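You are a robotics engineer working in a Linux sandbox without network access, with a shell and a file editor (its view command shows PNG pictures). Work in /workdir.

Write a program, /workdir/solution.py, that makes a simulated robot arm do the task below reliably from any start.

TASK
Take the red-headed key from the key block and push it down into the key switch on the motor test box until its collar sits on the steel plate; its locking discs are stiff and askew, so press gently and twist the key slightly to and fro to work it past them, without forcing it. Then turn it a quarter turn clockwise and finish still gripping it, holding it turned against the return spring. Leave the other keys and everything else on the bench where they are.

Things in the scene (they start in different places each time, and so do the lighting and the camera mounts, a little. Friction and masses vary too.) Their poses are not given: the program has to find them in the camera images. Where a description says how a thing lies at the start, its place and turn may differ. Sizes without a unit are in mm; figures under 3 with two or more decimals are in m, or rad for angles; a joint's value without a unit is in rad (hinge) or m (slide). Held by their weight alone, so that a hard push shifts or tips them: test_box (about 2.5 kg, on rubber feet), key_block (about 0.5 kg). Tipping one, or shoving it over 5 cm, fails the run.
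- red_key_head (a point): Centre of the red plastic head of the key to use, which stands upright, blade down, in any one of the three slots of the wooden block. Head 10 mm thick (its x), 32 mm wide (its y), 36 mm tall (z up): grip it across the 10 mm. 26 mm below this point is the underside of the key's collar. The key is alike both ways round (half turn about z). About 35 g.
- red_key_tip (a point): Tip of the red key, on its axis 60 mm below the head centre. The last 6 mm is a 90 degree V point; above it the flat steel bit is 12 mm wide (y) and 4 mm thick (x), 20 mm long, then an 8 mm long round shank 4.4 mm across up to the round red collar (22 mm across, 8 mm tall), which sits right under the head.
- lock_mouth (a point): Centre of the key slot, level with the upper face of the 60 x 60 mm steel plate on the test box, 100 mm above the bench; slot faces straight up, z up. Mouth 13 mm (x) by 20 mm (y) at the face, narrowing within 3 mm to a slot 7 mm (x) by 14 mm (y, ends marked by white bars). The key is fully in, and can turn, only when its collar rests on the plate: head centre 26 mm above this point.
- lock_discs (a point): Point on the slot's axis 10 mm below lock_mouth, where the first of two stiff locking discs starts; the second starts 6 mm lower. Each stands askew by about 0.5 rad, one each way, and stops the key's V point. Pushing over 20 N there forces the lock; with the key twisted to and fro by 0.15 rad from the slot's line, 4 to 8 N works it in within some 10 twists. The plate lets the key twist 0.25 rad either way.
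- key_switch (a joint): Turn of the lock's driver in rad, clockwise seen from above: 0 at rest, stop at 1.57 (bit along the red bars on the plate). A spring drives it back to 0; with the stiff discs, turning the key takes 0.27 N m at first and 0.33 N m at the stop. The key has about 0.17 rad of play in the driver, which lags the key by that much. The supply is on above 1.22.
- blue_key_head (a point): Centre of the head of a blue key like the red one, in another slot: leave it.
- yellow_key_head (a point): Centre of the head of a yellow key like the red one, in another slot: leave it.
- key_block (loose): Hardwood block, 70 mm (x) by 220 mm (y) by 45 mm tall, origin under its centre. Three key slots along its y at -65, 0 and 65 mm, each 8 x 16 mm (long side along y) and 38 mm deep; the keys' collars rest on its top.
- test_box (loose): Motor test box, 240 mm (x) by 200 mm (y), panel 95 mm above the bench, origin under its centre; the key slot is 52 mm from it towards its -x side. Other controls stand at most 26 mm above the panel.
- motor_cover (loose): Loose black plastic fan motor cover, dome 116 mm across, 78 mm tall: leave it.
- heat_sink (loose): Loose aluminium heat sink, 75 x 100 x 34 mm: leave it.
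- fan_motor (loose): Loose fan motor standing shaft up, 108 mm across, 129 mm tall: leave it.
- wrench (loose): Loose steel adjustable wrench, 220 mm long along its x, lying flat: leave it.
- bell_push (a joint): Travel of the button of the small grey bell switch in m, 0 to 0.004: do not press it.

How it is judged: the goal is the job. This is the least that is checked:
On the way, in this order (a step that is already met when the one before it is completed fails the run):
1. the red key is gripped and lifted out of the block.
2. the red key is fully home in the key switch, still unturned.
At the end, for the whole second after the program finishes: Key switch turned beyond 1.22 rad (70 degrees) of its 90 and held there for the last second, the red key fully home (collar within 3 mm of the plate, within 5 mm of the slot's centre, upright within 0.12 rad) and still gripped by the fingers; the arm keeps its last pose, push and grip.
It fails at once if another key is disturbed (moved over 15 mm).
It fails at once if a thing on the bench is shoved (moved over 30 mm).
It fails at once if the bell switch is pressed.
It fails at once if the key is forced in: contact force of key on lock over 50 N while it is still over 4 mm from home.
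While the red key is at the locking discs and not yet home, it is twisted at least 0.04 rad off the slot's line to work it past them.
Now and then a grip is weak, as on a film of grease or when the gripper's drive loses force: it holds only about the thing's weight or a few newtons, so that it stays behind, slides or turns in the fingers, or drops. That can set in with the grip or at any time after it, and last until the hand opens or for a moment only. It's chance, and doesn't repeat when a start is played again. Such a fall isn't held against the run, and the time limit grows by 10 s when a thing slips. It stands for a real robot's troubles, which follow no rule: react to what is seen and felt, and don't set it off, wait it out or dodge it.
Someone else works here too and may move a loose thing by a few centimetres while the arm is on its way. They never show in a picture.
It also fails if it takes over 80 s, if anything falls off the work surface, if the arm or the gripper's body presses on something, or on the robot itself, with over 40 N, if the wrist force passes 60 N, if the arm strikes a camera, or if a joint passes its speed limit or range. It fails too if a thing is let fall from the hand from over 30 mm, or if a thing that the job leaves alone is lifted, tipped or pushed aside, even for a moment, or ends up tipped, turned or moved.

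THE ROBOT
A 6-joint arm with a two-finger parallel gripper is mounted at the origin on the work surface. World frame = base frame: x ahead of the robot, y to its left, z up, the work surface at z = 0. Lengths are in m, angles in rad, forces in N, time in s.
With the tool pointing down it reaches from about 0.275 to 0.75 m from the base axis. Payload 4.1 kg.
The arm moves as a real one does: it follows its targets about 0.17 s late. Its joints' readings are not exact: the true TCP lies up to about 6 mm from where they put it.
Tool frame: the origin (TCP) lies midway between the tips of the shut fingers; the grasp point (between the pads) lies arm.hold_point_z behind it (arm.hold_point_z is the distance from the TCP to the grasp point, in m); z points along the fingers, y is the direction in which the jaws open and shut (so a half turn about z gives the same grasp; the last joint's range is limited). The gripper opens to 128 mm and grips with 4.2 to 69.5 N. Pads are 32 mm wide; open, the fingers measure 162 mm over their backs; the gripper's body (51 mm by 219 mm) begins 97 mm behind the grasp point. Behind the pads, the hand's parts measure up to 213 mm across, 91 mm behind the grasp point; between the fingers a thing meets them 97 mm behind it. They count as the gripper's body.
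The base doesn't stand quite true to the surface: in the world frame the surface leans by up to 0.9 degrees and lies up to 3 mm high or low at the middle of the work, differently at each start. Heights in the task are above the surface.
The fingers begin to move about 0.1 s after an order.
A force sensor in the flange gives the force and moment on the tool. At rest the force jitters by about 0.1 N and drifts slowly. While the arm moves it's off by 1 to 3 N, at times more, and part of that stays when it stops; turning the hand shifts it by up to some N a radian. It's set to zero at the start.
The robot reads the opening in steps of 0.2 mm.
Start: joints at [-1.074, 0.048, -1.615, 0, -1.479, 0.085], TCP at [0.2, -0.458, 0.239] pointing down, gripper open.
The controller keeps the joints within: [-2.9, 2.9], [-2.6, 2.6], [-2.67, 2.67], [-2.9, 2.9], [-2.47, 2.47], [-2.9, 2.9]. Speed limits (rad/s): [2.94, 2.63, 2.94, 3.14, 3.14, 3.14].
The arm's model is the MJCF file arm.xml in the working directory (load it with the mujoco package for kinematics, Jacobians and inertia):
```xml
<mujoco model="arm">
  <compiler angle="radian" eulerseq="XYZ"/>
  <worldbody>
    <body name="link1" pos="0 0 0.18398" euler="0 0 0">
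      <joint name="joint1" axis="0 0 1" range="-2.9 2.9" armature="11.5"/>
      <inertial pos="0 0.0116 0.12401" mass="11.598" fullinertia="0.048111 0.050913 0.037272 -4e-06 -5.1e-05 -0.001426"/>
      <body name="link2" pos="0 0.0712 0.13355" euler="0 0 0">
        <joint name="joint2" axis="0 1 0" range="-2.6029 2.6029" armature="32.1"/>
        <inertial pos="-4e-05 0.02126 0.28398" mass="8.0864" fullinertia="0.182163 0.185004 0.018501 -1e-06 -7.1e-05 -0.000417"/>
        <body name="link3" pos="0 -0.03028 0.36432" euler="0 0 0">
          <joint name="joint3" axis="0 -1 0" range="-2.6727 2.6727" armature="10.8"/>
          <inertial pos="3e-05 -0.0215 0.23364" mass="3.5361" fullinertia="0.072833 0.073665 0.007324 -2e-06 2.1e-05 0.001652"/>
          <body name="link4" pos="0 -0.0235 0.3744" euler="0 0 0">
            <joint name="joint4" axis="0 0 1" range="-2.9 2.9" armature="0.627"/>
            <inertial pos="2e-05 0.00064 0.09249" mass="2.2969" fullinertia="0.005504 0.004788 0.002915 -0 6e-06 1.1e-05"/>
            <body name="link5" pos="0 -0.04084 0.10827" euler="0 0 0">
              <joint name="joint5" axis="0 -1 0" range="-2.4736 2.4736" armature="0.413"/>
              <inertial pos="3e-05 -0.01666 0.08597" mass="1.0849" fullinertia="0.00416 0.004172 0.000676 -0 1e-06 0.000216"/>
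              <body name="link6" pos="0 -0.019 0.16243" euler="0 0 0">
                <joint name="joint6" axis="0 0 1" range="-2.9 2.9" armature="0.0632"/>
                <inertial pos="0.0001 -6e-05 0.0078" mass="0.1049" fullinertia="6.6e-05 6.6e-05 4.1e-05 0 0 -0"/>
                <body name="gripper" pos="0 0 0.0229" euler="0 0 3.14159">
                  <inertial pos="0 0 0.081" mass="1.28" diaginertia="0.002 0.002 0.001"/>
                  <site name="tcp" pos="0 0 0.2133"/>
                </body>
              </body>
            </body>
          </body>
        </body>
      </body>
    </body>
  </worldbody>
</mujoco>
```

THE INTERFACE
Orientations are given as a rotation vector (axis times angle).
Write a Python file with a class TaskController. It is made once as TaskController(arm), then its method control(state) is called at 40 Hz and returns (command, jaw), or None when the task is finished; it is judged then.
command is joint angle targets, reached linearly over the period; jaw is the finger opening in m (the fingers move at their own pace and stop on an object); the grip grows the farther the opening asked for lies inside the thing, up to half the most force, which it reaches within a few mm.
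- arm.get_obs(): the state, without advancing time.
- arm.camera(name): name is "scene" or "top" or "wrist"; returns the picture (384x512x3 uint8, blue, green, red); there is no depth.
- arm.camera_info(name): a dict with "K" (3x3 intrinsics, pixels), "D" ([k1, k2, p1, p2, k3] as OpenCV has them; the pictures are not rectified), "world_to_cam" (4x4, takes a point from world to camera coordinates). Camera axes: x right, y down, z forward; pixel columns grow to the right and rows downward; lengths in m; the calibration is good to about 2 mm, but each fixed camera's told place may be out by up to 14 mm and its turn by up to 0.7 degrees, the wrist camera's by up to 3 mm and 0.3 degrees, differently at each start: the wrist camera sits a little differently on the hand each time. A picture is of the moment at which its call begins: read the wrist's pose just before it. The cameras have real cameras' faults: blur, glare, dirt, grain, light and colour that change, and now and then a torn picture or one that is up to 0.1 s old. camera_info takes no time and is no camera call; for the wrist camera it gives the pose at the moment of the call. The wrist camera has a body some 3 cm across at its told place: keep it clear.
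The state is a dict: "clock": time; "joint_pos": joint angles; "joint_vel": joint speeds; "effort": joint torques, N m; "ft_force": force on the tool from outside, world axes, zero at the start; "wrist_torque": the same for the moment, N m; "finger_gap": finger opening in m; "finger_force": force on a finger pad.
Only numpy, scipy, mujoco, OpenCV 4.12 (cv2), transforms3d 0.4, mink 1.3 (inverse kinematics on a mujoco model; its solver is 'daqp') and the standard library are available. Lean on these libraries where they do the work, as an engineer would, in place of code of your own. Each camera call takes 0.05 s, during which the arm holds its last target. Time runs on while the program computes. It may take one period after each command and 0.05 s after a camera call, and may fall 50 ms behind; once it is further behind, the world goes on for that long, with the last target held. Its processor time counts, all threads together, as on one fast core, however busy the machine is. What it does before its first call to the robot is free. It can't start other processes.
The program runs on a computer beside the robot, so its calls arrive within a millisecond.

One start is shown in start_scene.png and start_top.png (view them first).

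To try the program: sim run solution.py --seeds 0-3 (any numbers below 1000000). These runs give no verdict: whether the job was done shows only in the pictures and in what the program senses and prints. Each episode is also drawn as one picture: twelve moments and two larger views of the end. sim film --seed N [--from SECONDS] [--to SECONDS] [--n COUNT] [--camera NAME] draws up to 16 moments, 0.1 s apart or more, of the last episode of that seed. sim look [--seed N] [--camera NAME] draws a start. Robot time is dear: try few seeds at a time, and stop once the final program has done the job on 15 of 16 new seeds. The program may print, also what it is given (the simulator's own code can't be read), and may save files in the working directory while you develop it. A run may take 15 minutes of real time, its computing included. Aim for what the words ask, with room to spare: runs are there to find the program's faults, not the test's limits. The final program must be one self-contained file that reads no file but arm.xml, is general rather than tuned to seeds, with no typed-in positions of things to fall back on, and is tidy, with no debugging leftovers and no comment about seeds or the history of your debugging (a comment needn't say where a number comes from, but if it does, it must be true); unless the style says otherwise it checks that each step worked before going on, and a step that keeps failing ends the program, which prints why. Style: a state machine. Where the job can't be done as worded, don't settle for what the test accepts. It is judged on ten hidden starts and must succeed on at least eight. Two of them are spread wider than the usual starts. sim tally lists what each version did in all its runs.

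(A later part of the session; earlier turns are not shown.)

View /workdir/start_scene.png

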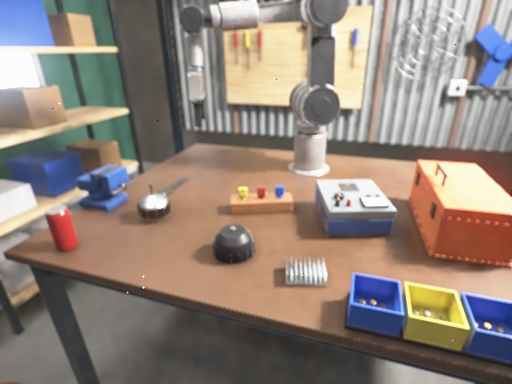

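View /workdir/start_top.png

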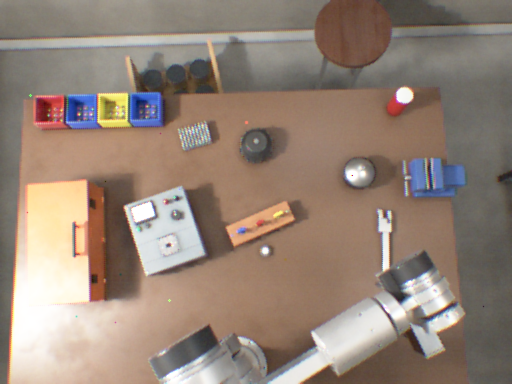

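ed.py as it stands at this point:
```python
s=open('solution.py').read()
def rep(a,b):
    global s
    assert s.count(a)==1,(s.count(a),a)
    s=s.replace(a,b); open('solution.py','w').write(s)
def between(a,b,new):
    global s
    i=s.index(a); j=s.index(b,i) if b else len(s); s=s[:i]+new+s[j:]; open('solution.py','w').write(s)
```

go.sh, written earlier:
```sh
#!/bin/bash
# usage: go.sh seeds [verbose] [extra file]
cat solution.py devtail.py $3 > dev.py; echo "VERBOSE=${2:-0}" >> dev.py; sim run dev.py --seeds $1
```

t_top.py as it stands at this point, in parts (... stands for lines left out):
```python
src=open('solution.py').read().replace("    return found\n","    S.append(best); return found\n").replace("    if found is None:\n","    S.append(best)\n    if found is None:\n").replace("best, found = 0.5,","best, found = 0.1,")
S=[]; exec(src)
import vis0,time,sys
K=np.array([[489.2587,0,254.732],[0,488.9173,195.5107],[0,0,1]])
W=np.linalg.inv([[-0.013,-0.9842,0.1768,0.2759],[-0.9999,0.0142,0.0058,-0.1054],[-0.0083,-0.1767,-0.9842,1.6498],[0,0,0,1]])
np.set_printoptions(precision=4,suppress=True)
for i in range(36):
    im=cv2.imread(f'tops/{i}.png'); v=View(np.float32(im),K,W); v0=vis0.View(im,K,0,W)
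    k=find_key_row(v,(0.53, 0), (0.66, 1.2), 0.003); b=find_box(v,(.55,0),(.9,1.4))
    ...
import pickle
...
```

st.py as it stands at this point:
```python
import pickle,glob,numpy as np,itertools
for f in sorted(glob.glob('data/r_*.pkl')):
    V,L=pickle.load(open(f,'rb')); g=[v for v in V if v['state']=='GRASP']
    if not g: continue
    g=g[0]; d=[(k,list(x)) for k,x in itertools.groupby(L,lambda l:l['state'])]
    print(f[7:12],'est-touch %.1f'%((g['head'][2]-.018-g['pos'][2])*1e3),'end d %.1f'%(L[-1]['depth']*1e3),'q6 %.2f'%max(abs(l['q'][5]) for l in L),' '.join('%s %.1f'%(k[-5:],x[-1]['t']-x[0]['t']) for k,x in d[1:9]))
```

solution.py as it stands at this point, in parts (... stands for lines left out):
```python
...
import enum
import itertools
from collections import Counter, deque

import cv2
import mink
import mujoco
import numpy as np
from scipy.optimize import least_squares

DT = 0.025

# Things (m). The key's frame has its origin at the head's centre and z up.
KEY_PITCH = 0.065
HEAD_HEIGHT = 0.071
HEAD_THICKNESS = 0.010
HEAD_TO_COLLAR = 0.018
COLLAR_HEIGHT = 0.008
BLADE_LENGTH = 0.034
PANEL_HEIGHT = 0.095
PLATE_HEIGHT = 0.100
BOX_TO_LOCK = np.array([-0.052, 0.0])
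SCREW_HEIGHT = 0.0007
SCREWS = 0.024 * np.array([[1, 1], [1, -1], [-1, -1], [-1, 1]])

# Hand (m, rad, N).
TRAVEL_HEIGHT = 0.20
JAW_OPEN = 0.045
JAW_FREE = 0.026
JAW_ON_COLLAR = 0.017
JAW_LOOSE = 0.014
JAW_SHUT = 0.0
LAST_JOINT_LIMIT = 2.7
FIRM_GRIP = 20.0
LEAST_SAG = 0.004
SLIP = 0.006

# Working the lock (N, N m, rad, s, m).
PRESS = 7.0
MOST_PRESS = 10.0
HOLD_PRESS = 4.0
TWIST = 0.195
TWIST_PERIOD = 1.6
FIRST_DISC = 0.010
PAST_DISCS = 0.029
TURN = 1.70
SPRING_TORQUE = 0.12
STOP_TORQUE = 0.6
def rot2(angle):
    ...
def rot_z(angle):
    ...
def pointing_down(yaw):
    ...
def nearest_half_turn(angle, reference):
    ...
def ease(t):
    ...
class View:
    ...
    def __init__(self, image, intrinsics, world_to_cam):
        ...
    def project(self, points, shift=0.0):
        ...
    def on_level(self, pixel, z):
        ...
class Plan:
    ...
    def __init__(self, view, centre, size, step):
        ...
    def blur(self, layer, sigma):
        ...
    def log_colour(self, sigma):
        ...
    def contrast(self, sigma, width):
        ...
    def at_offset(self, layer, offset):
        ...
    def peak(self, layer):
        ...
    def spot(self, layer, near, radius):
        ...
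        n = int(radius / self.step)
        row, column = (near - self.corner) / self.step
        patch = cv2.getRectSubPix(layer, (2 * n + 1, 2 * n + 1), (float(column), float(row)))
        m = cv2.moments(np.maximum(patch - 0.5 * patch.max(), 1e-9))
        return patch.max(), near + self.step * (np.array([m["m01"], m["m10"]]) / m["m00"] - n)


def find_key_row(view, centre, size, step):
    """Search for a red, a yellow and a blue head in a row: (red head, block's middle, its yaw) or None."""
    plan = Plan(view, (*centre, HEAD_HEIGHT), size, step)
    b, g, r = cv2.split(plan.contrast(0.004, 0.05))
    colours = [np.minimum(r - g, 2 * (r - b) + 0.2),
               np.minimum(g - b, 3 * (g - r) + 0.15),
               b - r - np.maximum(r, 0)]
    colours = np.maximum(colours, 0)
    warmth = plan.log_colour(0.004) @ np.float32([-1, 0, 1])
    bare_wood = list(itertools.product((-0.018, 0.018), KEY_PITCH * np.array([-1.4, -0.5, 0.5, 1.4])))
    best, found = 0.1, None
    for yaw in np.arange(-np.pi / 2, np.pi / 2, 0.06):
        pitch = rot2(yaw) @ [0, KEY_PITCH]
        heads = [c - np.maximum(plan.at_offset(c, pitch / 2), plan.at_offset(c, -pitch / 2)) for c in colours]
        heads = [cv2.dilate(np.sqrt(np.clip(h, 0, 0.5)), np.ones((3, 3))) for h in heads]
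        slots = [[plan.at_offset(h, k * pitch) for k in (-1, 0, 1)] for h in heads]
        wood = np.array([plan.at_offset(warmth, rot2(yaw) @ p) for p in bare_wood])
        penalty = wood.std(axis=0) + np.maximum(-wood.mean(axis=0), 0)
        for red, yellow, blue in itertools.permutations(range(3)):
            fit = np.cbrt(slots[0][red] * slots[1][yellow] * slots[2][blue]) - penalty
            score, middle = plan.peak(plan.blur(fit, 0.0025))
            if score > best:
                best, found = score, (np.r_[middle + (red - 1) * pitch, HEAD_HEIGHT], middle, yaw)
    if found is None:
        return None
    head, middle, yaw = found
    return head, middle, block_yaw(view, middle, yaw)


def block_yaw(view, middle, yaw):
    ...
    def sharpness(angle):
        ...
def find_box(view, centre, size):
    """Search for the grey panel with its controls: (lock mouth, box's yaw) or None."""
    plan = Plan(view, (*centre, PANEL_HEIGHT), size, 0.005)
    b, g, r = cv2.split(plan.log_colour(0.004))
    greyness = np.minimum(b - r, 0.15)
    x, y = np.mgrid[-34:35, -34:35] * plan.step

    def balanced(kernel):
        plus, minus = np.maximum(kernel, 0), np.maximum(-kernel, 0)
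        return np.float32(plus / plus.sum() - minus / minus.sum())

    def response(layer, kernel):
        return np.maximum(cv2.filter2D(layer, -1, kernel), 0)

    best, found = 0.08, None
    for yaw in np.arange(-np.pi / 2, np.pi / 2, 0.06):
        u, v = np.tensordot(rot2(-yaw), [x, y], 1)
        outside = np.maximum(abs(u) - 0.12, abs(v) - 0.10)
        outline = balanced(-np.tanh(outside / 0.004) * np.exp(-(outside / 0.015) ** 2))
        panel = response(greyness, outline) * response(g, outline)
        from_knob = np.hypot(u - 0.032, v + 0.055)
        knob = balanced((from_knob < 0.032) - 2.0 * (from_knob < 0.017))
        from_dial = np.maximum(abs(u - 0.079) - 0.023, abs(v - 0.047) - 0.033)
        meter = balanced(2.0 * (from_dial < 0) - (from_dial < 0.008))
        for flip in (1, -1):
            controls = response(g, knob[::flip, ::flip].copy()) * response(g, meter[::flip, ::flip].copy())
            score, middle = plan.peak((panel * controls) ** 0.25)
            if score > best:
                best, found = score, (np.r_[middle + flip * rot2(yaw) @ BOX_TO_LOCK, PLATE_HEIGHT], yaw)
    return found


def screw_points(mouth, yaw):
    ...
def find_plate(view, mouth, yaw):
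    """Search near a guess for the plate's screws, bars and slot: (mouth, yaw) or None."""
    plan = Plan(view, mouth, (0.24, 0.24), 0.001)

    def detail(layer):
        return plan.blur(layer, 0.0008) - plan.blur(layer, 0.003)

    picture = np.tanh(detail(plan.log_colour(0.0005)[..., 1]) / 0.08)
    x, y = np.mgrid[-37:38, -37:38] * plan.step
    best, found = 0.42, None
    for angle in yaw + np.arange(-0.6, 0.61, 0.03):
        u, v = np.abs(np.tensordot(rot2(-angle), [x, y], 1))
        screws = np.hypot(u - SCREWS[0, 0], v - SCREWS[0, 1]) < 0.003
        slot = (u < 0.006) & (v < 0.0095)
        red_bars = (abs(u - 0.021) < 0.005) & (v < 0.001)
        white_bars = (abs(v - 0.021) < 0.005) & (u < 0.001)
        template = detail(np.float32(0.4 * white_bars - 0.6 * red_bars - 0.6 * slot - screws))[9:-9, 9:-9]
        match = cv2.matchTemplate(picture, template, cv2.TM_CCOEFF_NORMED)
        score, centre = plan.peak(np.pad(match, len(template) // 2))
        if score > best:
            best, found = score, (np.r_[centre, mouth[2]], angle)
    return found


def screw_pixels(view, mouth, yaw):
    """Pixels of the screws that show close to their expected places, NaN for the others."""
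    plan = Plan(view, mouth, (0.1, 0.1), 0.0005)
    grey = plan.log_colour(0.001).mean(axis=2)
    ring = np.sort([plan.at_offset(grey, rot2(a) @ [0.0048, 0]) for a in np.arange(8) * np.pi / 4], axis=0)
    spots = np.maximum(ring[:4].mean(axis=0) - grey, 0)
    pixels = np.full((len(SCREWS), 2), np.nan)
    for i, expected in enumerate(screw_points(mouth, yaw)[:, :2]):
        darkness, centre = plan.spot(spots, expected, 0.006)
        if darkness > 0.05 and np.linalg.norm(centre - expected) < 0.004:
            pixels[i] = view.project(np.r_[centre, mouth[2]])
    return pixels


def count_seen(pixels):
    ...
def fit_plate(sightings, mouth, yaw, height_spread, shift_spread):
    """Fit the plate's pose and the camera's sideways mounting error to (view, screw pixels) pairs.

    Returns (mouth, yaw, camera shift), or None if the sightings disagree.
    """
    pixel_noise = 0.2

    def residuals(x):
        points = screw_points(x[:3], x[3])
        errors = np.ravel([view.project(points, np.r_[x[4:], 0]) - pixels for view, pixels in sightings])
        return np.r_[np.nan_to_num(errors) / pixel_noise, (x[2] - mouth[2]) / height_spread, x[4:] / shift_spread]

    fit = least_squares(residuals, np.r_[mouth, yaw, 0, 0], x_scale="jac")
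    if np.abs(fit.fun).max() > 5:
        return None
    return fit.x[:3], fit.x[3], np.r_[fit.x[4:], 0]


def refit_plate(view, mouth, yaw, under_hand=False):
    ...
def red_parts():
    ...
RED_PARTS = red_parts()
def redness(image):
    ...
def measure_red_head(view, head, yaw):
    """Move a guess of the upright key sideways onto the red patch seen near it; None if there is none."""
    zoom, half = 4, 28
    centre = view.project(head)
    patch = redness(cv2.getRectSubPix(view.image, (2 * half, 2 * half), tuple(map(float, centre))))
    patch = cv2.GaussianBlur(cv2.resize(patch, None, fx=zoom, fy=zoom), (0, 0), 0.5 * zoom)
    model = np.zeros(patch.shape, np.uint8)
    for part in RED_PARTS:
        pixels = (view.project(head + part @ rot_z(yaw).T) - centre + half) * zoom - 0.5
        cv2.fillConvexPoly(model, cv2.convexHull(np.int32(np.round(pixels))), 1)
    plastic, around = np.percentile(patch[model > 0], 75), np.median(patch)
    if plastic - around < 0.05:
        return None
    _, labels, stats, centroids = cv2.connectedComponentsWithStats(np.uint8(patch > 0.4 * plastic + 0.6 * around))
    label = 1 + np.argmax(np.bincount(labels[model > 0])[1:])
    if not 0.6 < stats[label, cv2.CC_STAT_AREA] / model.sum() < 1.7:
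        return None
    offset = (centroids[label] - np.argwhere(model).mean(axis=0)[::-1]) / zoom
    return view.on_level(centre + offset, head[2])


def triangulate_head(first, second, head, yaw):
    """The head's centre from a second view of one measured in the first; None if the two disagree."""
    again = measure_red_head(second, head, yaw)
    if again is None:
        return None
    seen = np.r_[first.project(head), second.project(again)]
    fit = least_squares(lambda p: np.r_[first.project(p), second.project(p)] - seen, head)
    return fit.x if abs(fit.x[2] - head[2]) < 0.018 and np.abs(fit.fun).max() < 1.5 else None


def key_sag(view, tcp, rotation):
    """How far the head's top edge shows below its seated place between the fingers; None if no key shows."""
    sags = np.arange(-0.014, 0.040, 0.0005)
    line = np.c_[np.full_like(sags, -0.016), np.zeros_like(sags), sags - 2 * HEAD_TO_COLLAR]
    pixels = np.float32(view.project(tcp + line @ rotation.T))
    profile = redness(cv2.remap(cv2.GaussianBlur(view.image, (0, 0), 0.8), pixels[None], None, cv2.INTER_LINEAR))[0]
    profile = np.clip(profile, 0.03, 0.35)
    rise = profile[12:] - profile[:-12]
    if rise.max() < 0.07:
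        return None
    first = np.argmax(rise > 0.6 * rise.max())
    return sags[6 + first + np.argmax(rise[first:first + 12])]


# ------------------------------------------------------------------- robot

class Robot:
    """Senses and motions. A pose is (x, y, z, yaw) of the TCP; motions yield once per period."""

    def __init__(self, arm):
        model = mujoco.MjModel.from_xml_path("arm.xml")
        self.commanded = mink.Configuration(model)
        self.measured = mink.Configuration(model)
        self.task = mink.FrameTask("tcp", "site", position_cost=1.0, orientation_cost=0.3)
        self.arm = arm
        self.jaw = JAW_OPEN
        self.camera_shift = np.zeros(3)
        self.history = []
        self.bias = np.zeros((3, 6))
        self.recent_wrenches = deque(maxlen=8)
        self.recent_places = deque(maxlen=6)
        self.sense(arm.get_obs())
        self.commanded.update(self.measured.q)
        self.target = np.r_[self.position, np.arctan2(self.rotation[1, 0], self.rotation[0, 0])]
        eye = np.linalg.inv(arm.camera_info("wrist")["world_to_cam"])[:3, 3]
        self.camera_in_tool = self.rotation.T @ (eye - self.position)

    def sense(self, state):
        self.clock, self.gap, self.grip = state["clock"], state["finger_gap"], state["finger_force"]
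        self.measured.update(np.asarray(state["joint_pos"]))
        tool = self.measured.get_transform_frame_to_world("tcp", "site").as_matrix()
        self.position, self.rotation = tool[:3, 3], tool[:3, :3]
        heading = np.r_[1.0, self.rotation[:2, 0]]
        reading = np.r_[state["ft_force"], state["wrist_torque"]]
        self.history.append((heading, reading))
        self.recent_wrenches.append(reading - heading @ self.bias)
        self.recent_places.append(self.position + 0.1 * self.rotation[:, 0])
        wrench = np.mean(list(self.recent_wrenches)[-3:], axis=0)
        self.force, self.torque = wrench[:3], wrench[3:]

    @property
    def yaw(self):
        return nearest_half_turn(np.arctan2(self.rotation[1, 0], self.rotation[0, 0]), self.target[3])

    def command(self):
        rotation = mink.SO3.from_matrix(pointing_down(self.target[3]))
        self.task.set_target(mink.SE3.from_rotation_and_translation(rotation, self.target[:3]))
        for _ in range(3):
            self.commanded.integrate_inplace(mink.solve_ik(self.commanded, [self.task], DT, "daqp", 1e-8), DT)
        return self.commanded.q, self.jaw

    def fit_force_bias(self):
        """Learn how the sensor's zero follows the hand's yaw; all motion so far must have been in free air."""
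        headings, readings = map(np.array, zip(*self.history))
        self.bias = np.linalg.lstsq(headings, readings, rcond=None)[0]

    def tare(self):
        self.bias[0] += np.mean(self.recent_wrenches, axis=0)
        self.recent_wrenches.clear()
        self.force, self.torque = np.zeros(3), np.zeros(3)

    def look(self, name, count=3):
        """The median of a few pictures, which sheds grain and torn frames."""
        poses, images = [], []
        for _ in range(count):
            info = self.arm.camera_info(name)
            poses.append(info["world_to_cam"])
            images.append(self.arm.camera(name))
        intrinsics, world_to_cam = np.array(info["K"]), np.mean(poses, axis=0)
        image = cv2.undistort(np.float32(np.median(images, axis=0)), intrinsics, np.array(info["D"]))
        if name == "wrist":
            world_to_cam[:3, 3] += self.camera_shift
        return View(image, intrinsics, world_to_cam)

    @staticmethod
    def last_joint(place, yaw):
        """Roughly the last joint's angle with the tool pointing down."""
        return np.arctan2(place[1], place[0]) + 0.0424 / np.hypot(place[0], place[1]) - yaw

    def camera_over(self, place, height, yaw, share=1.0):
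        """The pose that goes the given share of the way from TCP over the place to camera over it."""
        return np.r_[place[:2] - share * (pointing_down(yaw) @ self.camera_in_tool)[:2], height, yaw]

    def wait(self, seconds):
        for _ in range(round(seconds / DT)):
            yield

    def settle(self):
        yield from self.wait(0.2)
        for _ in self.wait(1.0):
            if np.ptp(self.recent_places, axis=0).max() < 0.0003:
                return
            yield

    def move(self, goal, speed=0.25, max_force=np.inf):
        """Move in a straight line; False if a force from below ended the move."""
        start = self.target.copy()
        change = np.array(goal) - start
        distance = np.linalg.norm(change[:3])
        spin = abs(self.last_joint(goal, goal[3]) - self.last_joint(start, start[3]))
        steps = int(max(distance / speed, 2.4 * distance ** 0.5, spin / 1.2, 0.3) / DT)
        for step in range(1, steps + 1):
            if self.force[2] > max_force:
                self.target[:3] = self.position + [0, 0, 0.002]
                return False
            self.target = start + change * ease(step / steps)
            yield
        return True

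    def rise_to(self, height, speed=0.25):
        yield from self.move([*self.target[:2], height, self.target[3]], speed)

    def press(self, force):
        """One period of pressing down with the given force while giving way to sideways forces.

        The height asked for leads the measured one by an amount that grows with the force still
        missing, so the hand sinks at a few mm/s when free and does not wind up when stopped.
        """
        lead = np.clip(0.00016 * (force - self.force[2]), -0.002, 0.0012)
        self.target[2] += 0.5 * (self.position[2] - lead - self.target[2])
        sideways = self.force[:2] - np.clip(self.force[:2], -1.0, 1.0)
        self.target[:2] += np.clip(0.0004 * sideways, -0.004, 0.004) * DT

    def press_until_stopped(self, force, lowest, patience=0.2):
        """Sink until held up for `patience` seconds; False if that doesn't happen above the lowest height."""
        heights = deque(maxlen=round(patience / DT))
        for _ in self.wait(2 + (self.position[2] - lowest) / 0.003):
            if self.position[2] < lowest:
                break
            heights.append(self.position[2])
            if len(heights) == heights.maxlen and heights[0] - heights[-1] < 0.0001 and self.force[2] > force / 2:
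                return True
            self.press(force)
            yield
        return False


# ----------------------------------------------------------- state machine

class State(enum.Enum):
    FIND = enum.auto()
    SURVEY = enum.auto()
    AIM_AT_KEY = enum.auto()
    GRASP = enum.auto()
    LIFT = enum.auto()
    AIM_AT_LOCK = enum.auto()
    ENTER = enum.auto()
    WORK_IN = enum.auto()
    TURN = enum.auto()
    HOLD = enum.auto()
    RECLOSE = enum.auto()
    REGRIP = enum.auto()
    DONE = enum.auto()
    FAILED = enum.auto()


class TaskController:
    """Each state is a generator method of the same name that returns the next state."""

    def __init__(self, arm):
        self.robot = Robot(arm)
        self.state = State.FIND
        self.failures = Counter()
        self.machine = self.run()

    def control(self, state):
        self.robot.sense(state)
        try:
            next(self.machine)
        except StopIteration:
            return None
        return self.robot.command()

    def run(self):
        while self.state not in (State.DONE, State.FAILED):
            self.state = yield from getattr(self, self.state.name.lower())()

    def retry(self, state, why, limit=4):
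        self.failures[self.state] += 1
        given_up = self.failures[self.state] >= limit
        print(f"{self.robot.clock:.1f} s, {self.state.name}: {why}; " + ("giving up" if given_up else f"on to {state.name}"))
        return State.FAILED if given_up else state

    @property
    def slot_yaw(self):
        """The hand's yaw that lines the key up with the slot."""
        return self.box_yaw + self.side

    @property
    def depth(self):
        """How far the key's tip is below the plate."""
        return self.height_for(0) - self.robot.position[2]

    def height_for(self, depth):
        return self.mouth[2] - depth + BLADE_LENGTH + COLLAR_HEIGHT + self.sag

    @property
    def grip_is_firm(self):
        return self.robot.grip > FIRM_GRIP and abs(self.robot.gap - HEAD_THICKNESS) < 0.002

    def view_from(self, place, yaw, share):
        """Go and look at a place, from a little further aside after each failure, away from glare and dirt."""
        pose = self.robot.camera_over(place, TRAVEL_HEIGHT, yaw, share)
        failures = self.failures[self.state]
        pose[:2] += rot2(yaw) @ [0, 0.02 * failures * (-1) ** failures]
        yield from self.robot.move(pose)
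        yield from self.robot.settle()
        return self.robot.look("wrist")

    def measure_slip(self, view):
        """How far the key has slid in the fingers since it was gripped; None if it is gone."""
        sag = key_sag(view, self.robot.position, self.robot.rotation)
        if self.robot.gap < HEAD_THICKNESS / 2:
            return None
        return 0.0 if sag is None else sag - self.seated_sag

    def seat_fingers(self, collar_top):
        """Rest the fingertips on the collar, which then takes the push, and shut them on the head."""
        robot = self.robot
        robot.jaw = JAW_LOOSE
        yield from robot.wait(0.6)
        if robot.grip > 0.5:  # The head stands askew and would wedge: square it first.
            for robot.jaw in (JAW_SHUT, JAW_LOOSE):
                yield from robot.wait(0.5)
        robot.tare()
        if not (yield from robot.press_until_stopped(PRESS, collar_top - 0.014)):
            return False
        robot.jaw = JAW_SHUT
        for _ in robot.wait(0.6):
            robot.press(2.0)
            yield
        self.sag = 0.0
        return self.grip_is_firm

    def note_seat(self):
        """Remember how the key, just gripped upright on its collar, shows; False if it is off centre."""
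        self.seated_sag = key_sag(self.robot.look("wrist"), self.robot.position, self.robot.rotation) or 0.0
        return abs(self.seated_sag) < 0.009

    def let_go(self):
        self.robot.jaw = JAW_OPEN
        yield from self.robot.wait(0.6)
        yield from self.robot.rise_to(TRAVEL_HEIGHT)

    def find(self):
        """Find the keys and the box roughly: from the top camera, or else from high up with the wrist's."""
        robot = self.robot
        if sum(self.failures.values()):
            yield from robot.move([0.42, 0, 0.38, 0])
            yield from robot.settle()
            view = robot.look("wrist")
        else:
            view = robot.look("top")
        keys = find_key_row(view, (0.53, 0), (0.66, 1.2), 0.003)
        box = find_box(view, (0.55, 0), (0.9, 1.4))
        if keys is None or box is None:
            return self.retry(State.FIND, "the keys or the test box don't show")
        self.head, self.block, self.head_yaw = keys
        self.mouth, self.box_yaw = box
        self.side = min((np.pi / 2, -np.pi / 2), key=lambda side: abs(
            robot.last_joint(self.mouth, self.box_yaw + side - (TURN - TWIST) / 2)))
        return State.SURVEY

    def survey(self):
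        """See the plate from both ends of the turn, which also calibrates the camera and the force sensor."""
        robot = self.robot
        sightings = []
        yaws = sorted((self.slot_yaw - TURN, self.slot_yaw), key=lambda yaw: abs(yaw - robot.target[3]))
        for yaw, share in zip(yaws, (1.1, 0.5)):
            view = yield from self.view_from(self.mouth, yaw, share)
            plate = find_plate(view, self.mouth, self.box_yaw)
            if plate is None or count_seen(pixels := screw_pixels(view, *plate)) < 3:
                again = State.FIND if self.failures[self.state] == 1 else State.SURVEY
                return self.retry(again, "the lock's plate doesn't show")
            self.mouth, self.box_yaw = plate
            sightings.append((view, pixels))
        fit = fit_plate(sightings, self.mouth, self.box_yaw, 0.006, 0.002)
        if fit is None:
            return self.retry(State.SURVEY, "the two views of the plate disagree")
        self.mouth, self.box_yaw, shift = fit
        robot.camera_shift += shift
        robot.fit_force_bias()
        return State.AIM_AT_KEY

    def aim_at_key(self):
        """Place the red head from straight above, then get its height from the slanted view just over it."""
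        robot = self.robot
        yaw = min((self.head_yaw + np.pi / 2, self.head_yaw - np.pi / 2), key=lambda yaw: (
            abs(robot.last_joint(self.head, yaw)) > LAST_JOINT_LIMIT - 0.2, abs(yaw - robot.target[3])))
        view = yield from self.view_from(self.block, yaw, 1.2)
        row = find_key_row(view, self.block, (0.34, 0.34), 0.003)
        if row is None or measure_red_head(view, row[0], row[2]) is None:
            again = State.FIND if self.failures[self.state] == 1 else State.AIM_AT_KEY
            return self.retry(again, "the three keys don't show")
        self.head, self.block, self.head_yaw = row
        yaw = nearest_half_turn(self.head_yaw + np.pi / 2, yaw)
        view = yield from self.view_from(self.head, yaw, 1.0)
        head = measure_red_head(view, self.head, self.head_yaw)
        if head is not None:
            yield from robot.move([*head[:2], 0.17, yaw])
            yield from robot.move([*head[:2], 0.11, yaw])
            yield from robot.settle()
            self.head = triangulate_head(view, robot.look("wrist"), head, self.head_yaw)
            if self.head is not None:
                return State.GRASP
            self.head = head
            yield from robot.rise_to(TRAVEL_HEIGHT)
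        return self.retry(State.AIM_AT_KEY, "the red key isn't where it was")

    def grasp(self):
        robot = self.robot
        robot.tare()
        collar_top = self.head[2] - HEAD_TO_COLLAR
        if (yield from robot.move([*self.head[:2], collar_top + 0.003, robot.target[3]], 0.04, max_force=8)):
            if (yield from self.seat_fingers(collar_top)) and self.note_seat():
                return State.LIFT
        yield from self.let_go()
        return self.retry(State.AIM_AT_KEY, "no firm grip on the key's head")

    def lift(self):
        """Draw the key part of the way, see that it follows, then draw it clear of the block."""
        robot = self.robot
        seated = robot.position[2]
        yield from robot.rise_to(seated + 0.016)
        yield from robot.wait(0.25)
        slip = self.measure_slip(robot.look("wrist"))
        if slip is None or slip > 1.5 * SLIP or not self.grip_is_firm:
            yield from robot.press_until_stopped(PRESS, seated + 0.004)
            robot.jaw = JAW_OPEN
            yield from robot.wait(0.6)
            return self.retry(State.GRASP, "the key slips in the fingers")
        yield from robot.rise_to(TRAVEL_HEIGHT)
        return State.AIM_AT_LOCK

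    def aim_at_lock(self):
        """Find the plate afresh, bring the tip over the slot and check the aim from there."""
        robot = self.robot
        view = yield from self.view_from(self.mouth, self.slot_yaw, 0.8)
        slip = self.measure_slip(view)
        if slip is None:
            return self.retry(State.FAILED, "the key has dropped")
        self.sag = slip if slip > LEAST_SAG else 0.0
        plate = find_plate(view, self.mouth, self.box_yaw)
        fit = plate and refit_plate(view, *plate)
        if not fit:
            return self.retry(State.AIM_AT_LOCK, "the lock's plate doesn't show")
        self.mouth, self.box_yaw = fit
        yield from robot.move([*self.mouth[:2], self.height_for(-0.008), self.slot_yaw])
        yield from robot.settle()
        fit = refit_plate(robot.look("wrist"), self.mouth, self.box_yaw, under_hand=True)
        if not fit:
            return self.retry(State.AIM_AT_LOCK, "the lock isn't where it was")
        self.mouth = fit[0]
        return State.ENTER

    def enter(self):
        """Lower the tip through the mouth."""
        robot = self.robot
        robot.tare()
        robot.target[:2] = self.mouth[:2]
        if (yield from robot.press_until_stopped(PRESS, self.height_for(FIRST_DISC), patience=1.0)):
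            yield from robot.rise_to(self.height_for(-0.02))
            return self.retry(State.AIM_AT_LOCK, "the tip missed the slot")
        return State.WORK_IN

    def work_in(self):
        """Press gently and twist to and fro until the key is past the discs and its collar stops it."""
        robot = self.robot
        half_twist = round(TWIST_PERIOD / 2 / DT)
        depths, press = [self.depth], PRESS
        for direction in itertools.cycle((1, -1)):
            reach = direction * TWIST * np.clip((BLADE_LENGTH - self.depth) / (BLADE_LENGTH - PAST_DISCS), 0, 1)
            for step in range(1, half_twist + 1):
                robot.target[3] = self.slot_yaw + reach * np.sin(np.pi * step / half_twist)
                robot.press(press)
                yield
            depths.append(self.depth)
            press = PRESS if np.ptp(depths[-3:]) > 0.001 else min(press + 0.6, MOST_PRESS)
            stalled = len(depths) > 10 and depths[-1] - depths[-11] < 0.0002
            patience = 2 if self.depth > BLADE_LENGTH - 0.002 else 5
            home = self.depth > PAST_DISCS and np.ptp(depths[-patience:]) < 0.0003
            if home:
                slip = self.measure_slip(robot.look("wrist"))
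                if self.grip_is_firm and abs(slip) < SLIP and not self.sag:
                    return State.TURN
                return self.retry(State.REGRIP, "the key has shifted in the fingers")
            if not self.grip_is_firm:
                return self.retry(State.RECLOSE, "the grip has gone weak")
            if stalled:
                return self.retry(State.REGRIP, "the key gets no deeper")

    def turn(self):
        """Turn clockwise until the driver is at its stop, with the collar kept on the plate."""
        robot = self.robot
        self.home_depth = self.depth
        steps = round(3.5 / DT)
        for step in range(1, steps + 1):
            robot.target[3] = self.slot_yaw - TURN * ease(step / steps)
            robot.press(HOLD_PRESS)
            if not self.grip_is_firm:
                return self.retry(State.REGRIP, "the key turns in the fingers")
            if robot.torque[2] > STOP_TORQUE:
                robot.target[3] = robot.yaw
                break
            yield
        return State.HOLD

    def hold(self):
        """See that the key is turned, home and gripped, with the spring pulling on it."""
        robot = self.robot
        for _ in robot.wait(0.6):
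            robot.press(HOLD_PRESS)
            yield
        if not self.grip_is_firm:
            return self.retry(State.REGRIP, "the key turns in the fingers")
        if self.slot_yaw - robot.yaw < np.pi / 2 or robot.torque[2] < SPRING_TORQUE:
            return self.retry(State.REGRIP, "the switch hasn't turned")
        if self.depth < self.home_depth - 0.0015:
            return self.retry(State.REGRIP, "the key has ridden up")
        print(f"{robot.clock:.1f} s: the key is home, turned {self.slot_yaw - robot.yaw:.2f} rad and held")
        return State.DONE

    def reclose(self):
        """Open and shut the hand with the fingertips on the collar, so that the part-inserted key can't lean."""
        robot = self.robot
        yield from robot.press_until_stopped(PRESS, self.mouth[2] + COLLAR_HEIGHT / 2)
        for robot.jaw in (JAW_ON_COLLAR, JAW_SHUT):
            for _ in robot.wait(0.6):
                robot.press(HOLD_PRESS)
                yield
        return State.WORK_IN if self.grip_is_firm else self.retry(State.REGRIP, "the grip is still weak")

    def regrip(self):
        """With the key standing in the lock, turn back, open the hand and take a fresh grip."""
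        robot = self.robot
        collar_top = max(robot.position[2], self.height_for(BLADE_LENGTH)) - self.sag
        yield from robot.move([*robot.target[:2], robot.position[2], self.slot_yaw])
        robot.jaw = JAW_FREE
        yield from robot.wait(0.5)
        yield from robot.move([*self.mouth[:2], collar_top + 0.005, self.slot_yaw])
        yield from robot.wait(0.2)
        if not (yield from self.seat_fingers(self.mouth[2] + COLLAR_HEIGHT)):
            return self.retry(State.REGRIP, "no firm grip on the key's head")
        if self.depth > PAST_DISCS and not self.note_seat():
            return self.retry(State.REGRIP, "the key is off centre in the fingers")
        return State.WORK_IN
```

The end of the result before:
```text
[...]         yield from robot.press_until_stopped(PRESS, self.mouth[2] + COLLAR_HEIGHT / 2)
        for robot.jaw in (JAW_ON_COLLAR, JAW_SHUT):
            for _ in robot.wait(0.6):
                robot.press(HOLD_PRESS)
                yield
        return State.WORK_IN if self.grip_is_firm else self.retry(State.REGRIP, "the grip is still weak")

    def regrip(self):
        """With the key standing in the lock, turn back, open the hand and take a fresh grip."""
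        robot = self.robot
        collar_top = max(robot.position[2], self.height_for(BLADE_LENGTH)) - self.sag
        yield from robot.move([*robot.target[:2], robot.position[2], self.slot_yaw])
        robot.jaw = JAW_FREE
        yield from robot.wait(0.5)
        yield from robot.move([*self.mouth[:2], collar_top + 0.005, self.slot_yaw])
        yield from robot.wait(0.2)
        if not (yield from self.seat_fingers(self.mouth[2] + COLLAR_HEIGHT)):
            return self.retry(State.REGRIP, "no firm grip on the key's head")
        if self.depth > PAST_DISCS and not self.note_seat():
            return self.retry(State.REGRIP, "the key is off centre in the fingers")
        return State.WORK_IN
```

```bash
cd /workdir; cat > t_m.py <<'E'
src=open('solution.py').read().replace("    return found\n","    S.append(best); return found\n").replace("    if found is None:\n","    S.append(best)\n    if found is None:\n").replace("    if not 0.6 < stats","    S.append((plastic-around,stats[label, cv2.CC_STAT_AREA] / model.sum()))\n    if not 0.6 < stats").replace("    return fit.x if abs","    S.append((np.abs(fit.fun).max(),(fit.x[2]-head[2])*1e3))\n    return fit.x if abs").replace("        if darkness > 0.05","        D.append(darkness)\n        if darkness > 0.05").replace("    if np.abs(fit.fun).max() > 5:","    S.append(np.abs(fit.fun).max())\n    if np.abs(fit.fun).max() > 5:")
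S=[];D=[]; exec(src)
import pickle,glob
mk=lambda v:View(np.float32(v['img']),v['K'],np.c_[v['R'],v['tt']])
f2=lambda x:'/'.join('%.2f'%a for a in np.ravel(x))
for f in sorted(glob.glob('data/r_*.pkl')):
    V,L=pickle.load(open(f,'rb')); o=[f[7:12]]; D.clear(); sg=[]
    for v in [v for v in V if v['state']=='SURVEY'][-2:]+[v for v in V if v['state']=='AIM_AT_LOCK'][:1]:
        p=find_plate(mk(v),v['mouth'],v['box_yaw']); o.append(f2(S[-1])); sg.append((mk(v),screw_pixels(mk(v),*p)))
    r=fit_plate(sg[:2],*p,.006,.002); o+=['res',f2(S[-1]),'dark',f2(min(D))]
    a,b,c=[v for v in V if v['state']=='AIM_AT_KEY'][-3:]
    r=find_key_row(mk(a),a['head'][:2],(.4,.4),.003); o+=['row',f2(S[-1])]
    measure_red_head(mk(a),r[0],r[2]); o.append(f2(S[-1])); h=measure_red_head(mk(b),r[0],r[2]); o.append(f2(S[-1])); triangulate_head(mk(b),mk(c),h,r[2]); o+=[f2(S[-2]),'tri',f2(S[-1])]
    print(*o)
E
python3 t_m.py
```

```text
08782 0.69 0.67 0.67 res 0.35 dark 0.37 row 0.57 0.36/1.03 0.41/1.05 0.41/0.93 tri 0.06/1.84
09428 0.57 0.60 0.61 res 0.47 dark 0.52 row 0.59 0.40/0.90 0.44/0.97 0.42/0.91 tri 0.27/-4.52
10930 0.55 0.54 0.58 res 1.55 dark 0.39 row 0.55 0.33/1.06 0.31/1.17 0.36/0.94 tri 0.12/2.22
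11871 0.66 0.70 0.74 res 0.78 dark 0.38 row 0.62 0.42/1.10 0.41/1.07 0.44/1.01 tri 0.07/1.34
14872 0.65 0.64 0.64 res 1.29 dark 0.31 row 0.61 0.45/1.05 0.44/1.05 0.42/0.98 tri 0.01/1.65
17621 0.68 0.63 0.65 res 0.54 dark 0.43 row 0.61 0.49/0.98 0.50/1.04 0.49/0.96 tri 0.34/-0.68
20280 0.56 0.56 0.56 res 0.59 dark 0.32 row 0.55 0.43/1.04 0.43/1.08 0.29/1.09 tri 0.04/1.75
26341 0.58 0.57 0.63 res 0.95 dark 0.32 row 0.52 0.43/0.91 0.42/0.93 0.38/0.86 tri 0.21/-4.07
26524 0.72 0.67 0.71 res 0.54 dark 0.22 row 0.54 0.37/0.84 0.36/1.00 0.38/0.97 tri 0.09/2.62
32077 0.60 0.62 0.67 res 1.73 dark 0.42 row 0.52 0.43/1.08 0.46/1.03 0.48/0.98 tri 0.12/2.72
39721 0.63 0.64 0.66 res 1.34 dark 0.45 row 0.62 0.46/1.03 0.47/1.07 0.46/0.97 tri 0.29/0.50
47088 0.63 0.63 0.64 res 0.67 dark 0.26 row 0.51 0.30/0.85 0.33/0.99 0.39/0.92 tri 0.06/-2.12
51281 0.55 0.58 0.61 res 0.56 dark 0.46 row 0.60 0.45/0.94 0.50/1.02 0.49/0.98 tri 0.03/3.62
57246 0.57 0.57 0.60 res 0.62 dark 0.33 row 0.62 0.50/1.05 0.49/1.11 0.54/1.01 tri 0.04/2.84
57885 0.60 0.53 0.57 res 0.55 dark 0.16 row 0.54 0.37/0.88 0.37/0.97 0.40/0.92 tri 0.49/-2.74
60044 0.56 0.54 0.54 res 0.53 dark 0.42 row 0.59 0.53/1.02 0.52/0.99 0.50/0.96 tri 0.37/0.36
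64584 0.69 0.69 0.69 res 0.51 dark 0.19 row 0.52 0.41/0.98 0.44/1.09 0.43/0.93 tri 0.03/3.45
66963 0.60 0.50 0.52 res 1.41 dark 0.12 row 0.59 0.40/1.10 0.29/1.17 0.48/1.06 tri 0.04/3.24
67000 0.60 0.54 0.55 res 0.51 dark 0.40 row 0.55 0.34/1.04 0.36/1.05 0.40/0.91 tri 0.03/0.13
67208 0.67 0.63 0.64 res 0.56 dark 0.39 row 0.60 0.41/1.01 0.40/1.04 0.43/0.95 tri 0.18/-2.06
67437 0.58 0.58 0.60 res 1.00 dark 0.31 row 0.58 0.42/1.02 0.41/1.04 0.34/0.94 tri 0.13/4.79
67732 0.59 0.53 0.59 res 0.29 dark 0.37 row 0.60 0.39/1.07 0.39/1.09 0.40/0.95 tri 0.14/-1.71
70224 0.57 0.58 0.61 res 0.55 dark 0.18 row 0.56 0.41/1.03 0.43/1.05 0.42/0.98 tri 0.09/6.27
73461 0.60 0.54 0.60 res 1.00 dark 0.38 row 0.61 0.42/0.91 0.44/1.00 0.43/0.95 tri 0.03/4.44
78787 0.68 0.65 0.64 res 1.75 dark 0.39 row 0.57 0.38/0.94 0.39/1.07 0.41/0.89 tri 0.14/-4.38
81636 0.70 0.71 0.72 res 1.80 dark 0.09 row 0.44 0.26/1.04 0.30/1.03 0.27/0.91 tri 0.26/6.03
87629 0.63 0.63 0.57 res 1.03 dark 0.48 row 0.62 0.46/1.03 0.47/1.07 0.49/0.97 tri 0.19/0.33
88209 0.62 0.60 0.63 res 0.81 dark 0.25 row 0.57 0.45/0.96 0.45/1.01 0.45/0.95 tri 0.01/1.93
89847 0.66 0.67 0.67 res 0.83 dark 0.24 row 0.56 0.39/0.84 0.44/1.03 0.44/0.93 tri 0.01/-5.48
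95371 0.60 0.53 0.57 res 1.18 dark 0.35 row 0.60 0.43/1.04 0.44/1.06 0.42/0.97 tri 0.12/-1.20
96620 0.62 0.60 0.59 res 0.91 dark 0.45 row 0.56 0.37/1.05 0.36/1.07 0.39/0.90 tri 0.17/2.12
96773 0.53 0.50 0.53 res 0.40 dark 0.41 row 0.61 0.42/0.95 0.45/1.03 0.45/0.96 tri 0.11/1.73
97353 0.69 0.67 0.69 res 1.47 dark 0.41 row 0.60 0.42/1.05 0.46/1.10 0.47/1.00 tri 0.06/5.17
```

```bash
cd /workdir; python3 - <<'E'
from ed import *
rep("best, found = 0.42, None","best, found = 0.37, None")
rep("LAST_JOINT_LIMIT = 2.7\n","REACH = (0.29, 0.75)\nEASY_LAST_JOINT = 2.3\n")
rep("> LAST_JOINT_LIMIT - 0.2","> EASY_LAST_JOINT")
rep("TRAVEL_HEIGHT = 0.20\n","OVERVIEW_POSE = (0.5, 0.0, 0.38, 0.0)\nTRAVEL_HEIGHT = 0.20\nHOVER_HEIGHT = 0.11\n")
rep("robot.move([0.42, 0, 0.38, 0])","robot.move(OVERVIEW_POSE)")
rep("# Things (m).","# The part of the bench that is searched (m).\nSEARCH_CENTRE = (0.53, 0.0)\nSEARCH_SIZE = (0.8, 1.3)\n\n# Things (m).")
rep("find_key_row(view, (0.53, 0), (0.66, 1.2), 0.003)","find_key_row(view, SEARCH_CENTRE, SEARCH_SIZE)")
rep("find_box(view, (0.55, 0), (0.9, 1.4))","find_box(view, SEARCH_CENTRE, SEARCH_SIZE)")
rep("find_key_row(view, self.block, (0.34, 0.34), 0.003)","find_key_row(view, self.block, (0.36, 0.36))")
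rep("def find_key_row(view, centre, size, step):","def find_key_row(view, centre, size):")
rep("(*centre, HEAD_HEIGHT), size, step)","(*centre, HEAD_HEIGHT), size, 0.003)")
rep("0.0424 / np.hypot","WRIST_SIDE_OFFSET / np.hypot")
rep("EASY_LAST_JOINT = 2.3\n","EASY_LAST_JOINT = 2.3\nWRIST_SIDE_OFFSET = 0.0424\n")
rep('''        return np.r_[place[:2] - share * (pointing_down(yaw) @ self.camera_in_tool)[:2], height, yaw]
''','''        tcp = place[:2] - share * (pointing_down(yaw) @ self.camera_in_tool)[:2]
        radius = np.linalg.norm(tcp)
        return np.r_[tcp * np.clip(radius, *REACH) / radius, height, yaw]
''')
rep('''    def rise_to(self, height, speed=0.25):
        yield from self.move([*self.target[:2], height, self.target[3]], speed)
''','''    def move_to_height(self, height):
        yield from self.move([*self.target[:2], height, self.target[3]])

    def set_jaw(self, opening, press=None):
        """Move the fingers, pressing down meanwhile if a force is given."""
        self.jaw = opening
        for _ in self.wait(0.6):
            if press is not None:
                self.press(press)
            yield
''')
rep("all motion so far must have been in free air.","the history must be of motion in free air.")
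rep('''        self.machine = self.run()
''','''        self.machine = self.run()
        self.head = self.head_yaw = self.block = None
        self.mouth = self.box_yaw = None
        self.side = 0.0  # Which way round the hand holds the key at the lock.
        self.seated_sag = 0.0  # The camera's reading of a well gripped key.
        self.sag = 0.0  # How far the key has slid down from there.
''')
rep('''        self.failures[self.state] += 1
        given_up = self.failures[self.state] >= limit
        print(f"{self.robot.clock:.1f} s, {self.state.name}: {why}; " + ("giving up" if given_up else f"on to {state.name}"))
        return State.FAILED if given_up else state
''','''        """Count a failure of the present state and go to the given one, unless it keeps failing."""
        self.failures[self.state] += 1
        if self.failures[self.state] >= MOST_FAILURES:
            return self.give_up(why)
        self.report(f"{why}; on to {state.name}")
        return state

    def give_up(self, why):
        self.report(f"{why}; giving up")
        return State.FAILED

    def report(self, message):
        print(f"{self.robot.clock:.1f} s, {self.state.name}: {message}")
''')
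rep("def retry(self, state, why, limit=4):","def retry(self, state, why):")
rep("DT = 0.025\n","DT = 0.025\nMOST_FAILURES = 5\n")
rep("    AIM_AT_LOCK = enum.auto()\n","    AIM_AT_LOCK = enum.auto()\n    SEEK_DROPPED_KEY = enum.auto()\n")
rep('''        sag = key_sag(view, self.robot.position, self.robot.rotation)
        if self.robot.gap < HEAD_THICKNESS / 2:
            return None
''','''        if self.robot.gap < HEAD_THICKNESS / 2:
            return None
        sag = key_sag(view, self.robot.position, self.robot.rotation)
''')
between("    def seat_fingers","    def note_seat",'''    def seat_fingers(self, collar_top):
        """Rest the fingertips on the collar, which then takes the push, and shut them; False if no collar is felt."""
        robot = self.robot
        yield from robot.set_jaw(JAW_LOOSE)
        if robot.grip > 0.5:  # The head stands askew and would wedge: square it first.
            yield from robot.set_jaw(JAW_SHUT)
            yield from robot.set_jaw(JAW_LOOSE)
        robot.tare()
        if not (yield from robot.press_until_stopped(PRESS, collar_top - 0.014)):
            return False
        yield from robot.set_jaw(JAW_SHUT, press=2.0)
        self.sag = 0.0
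        return True

''')
between("    def let_go","    def find(","")
rep("[*head[:2], 0.17, yaw]","[*head[:2], TRAVEL_HEIGHT - 0.03, yaw]")
rep("yield from robot.move([*head[:2], 0.11, yaw])","yield from robot.rise_to(HOVER_HEIGHT)")
between("    def grasp(self)","    def work_in",'''    def grasp(self):
        """Straddle the head and grip it, fingertips on the collar."""
        robot = self.robot
        robot.tare()
        collar_top = self.head[2] - HEAD_TO_COLLAR
        straddled = yield from robot.move([*self.head[:2], collar_top + 0.003, robot.target[3]], 0.04, max_force=8)
        if not (straddled and (yield from self.seat_fingers(collar_top)) and self.head_in_jaw and self.note_seat()):
            yield from robot.set_jaw(JAW_OPEN)
            yield from robot.rise_to(TRAVEL_HEIGHT)
            return self.retry(State.AIM_AT_KEY, "the fingers missed the key's head")
        self.head[2] = robot.position[2] + HEAD_TO_COLLAR
        if not self.grip_is_firm:
            yield from robot.set_jaw(JAW_OPEN)
            return self.retry(State.GRASP, "the grip is weak")
        return State.LIFT

    def lift(self):
        """Draw the key half out, then clear of the block; if it slips at either stage, set it back."""
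        robot = self.robot
        collar_top = self.head[2] - HEAD_TO_COLLAR
        yield from robot.rise_to(collar_top + BLADE_LENGTH / 2)
        yield from robot.wait(0.25)
        slip = self.measure_slip(robot.look("wrist"))
        if self.grip_is_firm and slip < SLIP:
            yield from robot.rise_to(TRAVEL_HEIGHT)
            if self.grip_is_firm:
                return State.AIM_AT_LOCK
            if not self.head_in_jaw:
                return self.retry(State.SEEK_DROPPED_KEY, "the key has dropped")
            yield from robot.rise_to(collar_top + 2 * BLADE_LENGTH)
            yield from robot.move([*robot.target[:2], collar_top + BLADE_LENGTH / 2, robot.target[3]], 0.02, max_force=6)
        yield from robot.press_until_stopped(PRESS, collar_top + 0.004)
        yield from robot.set_jaw(JAW_OPEN)
        return self.retry(State.GRASP, "the key slips in the fingers")

    def aim_at_lock(self):
        """Find the plate afresh, bring the tip over the slot and check the aim from there."""
        robot = self.robot
        view = yield from self.view_from(self.mouth, self.slot_yaw, 0.8)
        slip = self.measure_slip(view)
        if slip is None:
            return self.retry(State.SEEK_DROPPED_KEY, "the key has dropped")
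        self.sag = slip if slip > LEAST_SAG else 0.0
        plate = find_plate(view, self.mouth, self.box_yaw)
        fit = plate and refit_plate(view, *plate)
        if not fit:
            return self.retry(State.AIM_AT_LOCK, "the lock's plate doesn't show")
        confirmed = self.failures[self.state] > 0 and np.linalg.norm(fit[0] - self.mouth) < 0.0015
        self.mouth, self.box_yaw = fit
        yield from robot.move([*self.mouth[:2], self.height_for(-0.008), self.slot_yaw])
        yield from robot.settle()
        view = robot.look("wrist")
        slip = self.measure_slip(view)
        if slip is None or slip > self.sag + SLIP:
            yield from robot.rise_to(TRAVEL_HEIGHT)
            return self.retry(State.AIM_AT_LOCK, "the key has slipped")
        fit = refit_plate(view, self.mouth, self.box_yaw, under_hand=True)
        if fit:
            self.mouth = fit[0]
        elif not confirmed:
            return self.retry(State.AIM_AT_LOCK, "the lock isn't where it was")
        return State.ENTER

    def seek_dropped_key(self):
        """A dropped key can be taken again only if it has fallen back into its slot."""
        self.robot.jaw = JAW_OPEN
        view = yield from self.view_from(self.head, self.grasp_yaw, 1.0)
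        head = measure_red_head(view, self.head, self.head_yaw)
        if head is None or np.linalg.norm(head - self.head) > 0.006:
            return self.give_up("the key isn't standing in the block, and a lying key can't be taken up")
        return State.AIM_AT_KEY

    def enter(self):
        """Lower the tip through the mouth."""
        robot = self.robot
        robot.tare()
        robot.target[:2] = self.mouth[:2]
        stopped = yield from robot.press_until_stopped(PRESS, self.height_for(FIRST_DISC), patience=1.0)
        if stopped or robot.gap < HEAD_THICKNESS / 2:
            yield from robot.rise_to(TRAVEL_HEIGHT)
            return self.retry(State.AIM_AT_LOCK, "the tip didn't go into the slot")
        return State.WORK_IN

''')
between("    @property\n    def grip_is_firm","    def view_from",'''    @property
    def grasp_yaw(self):
        """Of the two yaws that grip the standing key, the nearer one that leaves the last joint room."""
        return min((self.head_yaw + np.pi / 2, self.head_yaw - np.pi / 2), key=lambda yaw: (
            abs(self.robot.last_joint(self.head, yaw)) > EASY_LAST_JOINT, abs(yaw - self.robot.target[3])))

    @property
    def head_in_jaw(self):
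        return abs(self.robot.gap - HEAD_THICKNESS) < 0.002

    @property
    def grip_is_firm(self):
        return self.head_in_jaw and self.robot.grip > FIRM_GRIP

''')
between("        yaw = min((self.head_yaw","        view = yield from self.view_from(self.block","        yaw = self.grasp_yaw\n")
rep('''        for robot.jaw in (JAW_ON_COLLAR, JAW_SHUT):
            for _ in robot.wait(0.6):
                robot.press(HOLD_PRESS)
                yield
''','''        yield from robot.set_jaw(JAW_ON_COLLAR, HOLD_PRESS)
        yield from robot.set_jaw(JAW_SHUT, HOLD_PRESS)
''')
rep('''        robot.jaw = JAW_FREE
        yield from robot.wait(0.5)
''','''        yield from robot.set_jaw(JAW_FREE)
''')
rep("if not (yield from self.seat_fingers(self.mouth[2] + COLLAR_HEIGHT)):","if not ((yield from self.seat_fingers(self.mouth[2] + COLLAR_HEIGHT)) and self.grip_is_firm):")
rep("Turn clockwise until the driver is at its stop, with the collar kept on the plate.","Turn clockwise to just short of the driver's stop, with the collar kept on the plate.")
rep("        self.home_depth = self.depth\n","")
rep("                    return State.TURN\n","                    self.home_depth = self.depth\n                    return State.TURN\n")
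rep("self.mouth = self.box_yaw = None","self.mouth = self.box_yaw = self.home_depth = None")
rep('''print(f"{robot.clock:.1f} s: the key is home''','''self.report(f"the key is home''')
rep("    def tare(self):\n",'    def tare(self):\n        """Zero the force sensor; the hand must be at rest and free."""\n')
import ed
open('solution.py','w').write(ed.s.replace("rise_to(","move_to_height("))
E
awk 'length>120{print FILENAME": "FNR}' solution.py
cat > xf.py <<'E'

class TaskController(TaskController):
    # top view unusable; drive reads weak in the upper part of the first lift
    _weak=False; _done=False
    def __init__(s,arm):
        super().__init__(arm); s.failures[State.FIND]=1
    def control(s,st):
        if s._weak: st=dict(st,finger_force=2.)
        out=super().control(st)
        if out is None: return None
        if s.state==State.LIFT and s.robot.position[2]>.12 and not s._done: s._weak=s._done=True
        if out[1]>.011: s._weak=False
        return out
E
cat > xg.py <<'E'

class TaskController(TaskController):
    # key falls back into its slot just after the lift check
    _t0=None
    def control(s,st):
        out=super().control(st)
        if out is None: return None
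        r=s.robot
        if s._t0 is None and s.state==State.LIFT and r.target[2]>s.head[2]+.0001: s._t0=r.clock
        return out[0],(.013 if s._t0 and r.clock<s._t0+.45 else out[1])
E
./go.sh 33 1 xf.py; ./go.sh 34 0 xg.py;  ./go.sh 35 0 xe.py
```

```text
solution.py: 726
seed 33: ran (64.14 s, 1.67 s of it while the program computed)
  peaks (forces smoothed over 0.04 s; joint_speed as a share of its limit): {'wrist_N': 14.83, 'joint_speed': 0.7}; upsets: ['test_box was moved 18 mm at 7.7 s']
  printed:
    id 14320
    0.0 FIND mouth None head None depth 0.0 shift [0. 0.]
    2.9 SURVEY mouth [0.4431 0.2387 0.1   ] head [ 0.5379 -0.327   0.071 ] depth -237.9 shift [0. 0.]
    8.4 s, SURVEY: the two views of the plate disagree; on to SURVEY
    11.5 AIM_AT_KEY mouth [0.4557 0.2444 0.0977] head [ 0.5379 -0.327   0.071 ] depth -60.4 shift [-0.     -0.0043]
    17.1 GRASP mouth [0.4557 0.2444 0.0977] head [ 0.538  -0.3316  0.0756] depth 28.4 shift [-0.     -0.0043]
    22.2 LIFT mouth [0.4557 0.2444 0.0977] head [ 0.538  -0.3316  0.0675] depth 90.2 shift [-0.     -0.0043]
    30.3 s, LIFT: the key slips in the fingers; on to GRASP
    30.3 GRASP mouth [0.4557 0.2444 0.0977] head [ 0.538  -0.3316  0.0675] depth 87.1 shift [-0.     -0.0043]
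    33.4 s, GRASP: the grip is weak; on to GRASP
    36.2 LIFT mouth [0.4557 0.2444 0.0977] head [ 0.538  -0.3316  0.0675] depth 90.2 shift [-0.     -0.0043]
    37.9 AIM_AT_LOCK mouth [0.4557 0.2444 0.0977] head [ 0.538  -0.3316  0.0675] depth -55.2 shift [-0.     -0.0043]
    41.7 ENTER mouth [0.4558 0.2435 0.0977] head [ 0.538  -0.3316  0.0675] depth -9.9 shift [-0.     -0.0043]
    45.8 WORK_IN mouth [0.4558 0.2435 0.0977] head [ 0.538  -0.3316  0.0675] depth 10.0 shift [-0.     -0.0043]
    58.6 TURN mouth [0.4558 0.2435 0.0977] head [ 0.538  -0.3316  0.0675] depth 35.9 shift [-0.     -0.0043]
    62.2 HOLD mouth [0.4558 0.2435 0.0977] head [ 0.538  -0.3316  0.0675] depth 35.8 shift [-0.     -0.0043]
    62.8 s, HOLD: the key is home, turned 1.70 rad and held
    62.8 DONE mouth [0.4558 0.2435 0.0977] head [ 0.538  -0.3316  0.0675] depth 35.8 shift [-0.     -0.0043]
    END DONE work 16.8s maxFz 16.1 maxFxy 3.3 | turn Fxy 4.1 Mz 0.35 | end depth 35.8 turned 1.70 Mz 0.34 gap 10.0 grip 54 F [2.2 0.1 3.8] off [0.  0.9]
seed 33 drawn, picture: /workdir/pics/film_43_33.png
1 run
seed 34: ran (62.78 s, 1.86 s of it while the program computed)
  peaks (forces smoothed over 0.04 s; joint_speed as a share of its limit): {'wrist_N': 12.36, 'joint_speed': 0.7}
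  printed:
    id 94425
    18.2 s, GRASP: the grip is weak; on to GRASP
    22.5 s, LIFT: the key has dropped; on to SEEK_DROPPED_KEY
    61.4 s, HOLD: the key is home, turned 1.70 rad and held
    END DONE work 19.9s maxFz 13.1 maxFxy 3.2 | turn Fxy 2.6 Mz 0.36 | end depth 34.9 turned 1.70 Mz 0.34 gap 10.0 grip 63 F [-1.2  0.3  6.3] off [-0.   0.8]
seed 34 drawn, picture: /workdir/pics/film_44_34.png
1 run
seed 35: ran (24.51 s, 1.58 s of it while the program computed)
  peaks (forces smoothed over 0.04 s; joint_speed as a share of its limit): {'wrist_N': 9.62, 'joint_speed': 0.7}; upsets: ['test_box was moved 22 mm at 2.9 s']
  printed:
    id 43405
    drop at 18.2833 [0.6079 0.0415 0.2011]
    20.1 s, AIM_AT_LOCK: the key has dropped; on to SEEK_DROPPED_KEY
    23.1 s, SEEK_DROPPED_KEY: the key isn't standing in the block, and a lying key can't be taken up; giving up
seed 35 drawn, picture: /workdir/pics/film_45_35.png
1 run
```

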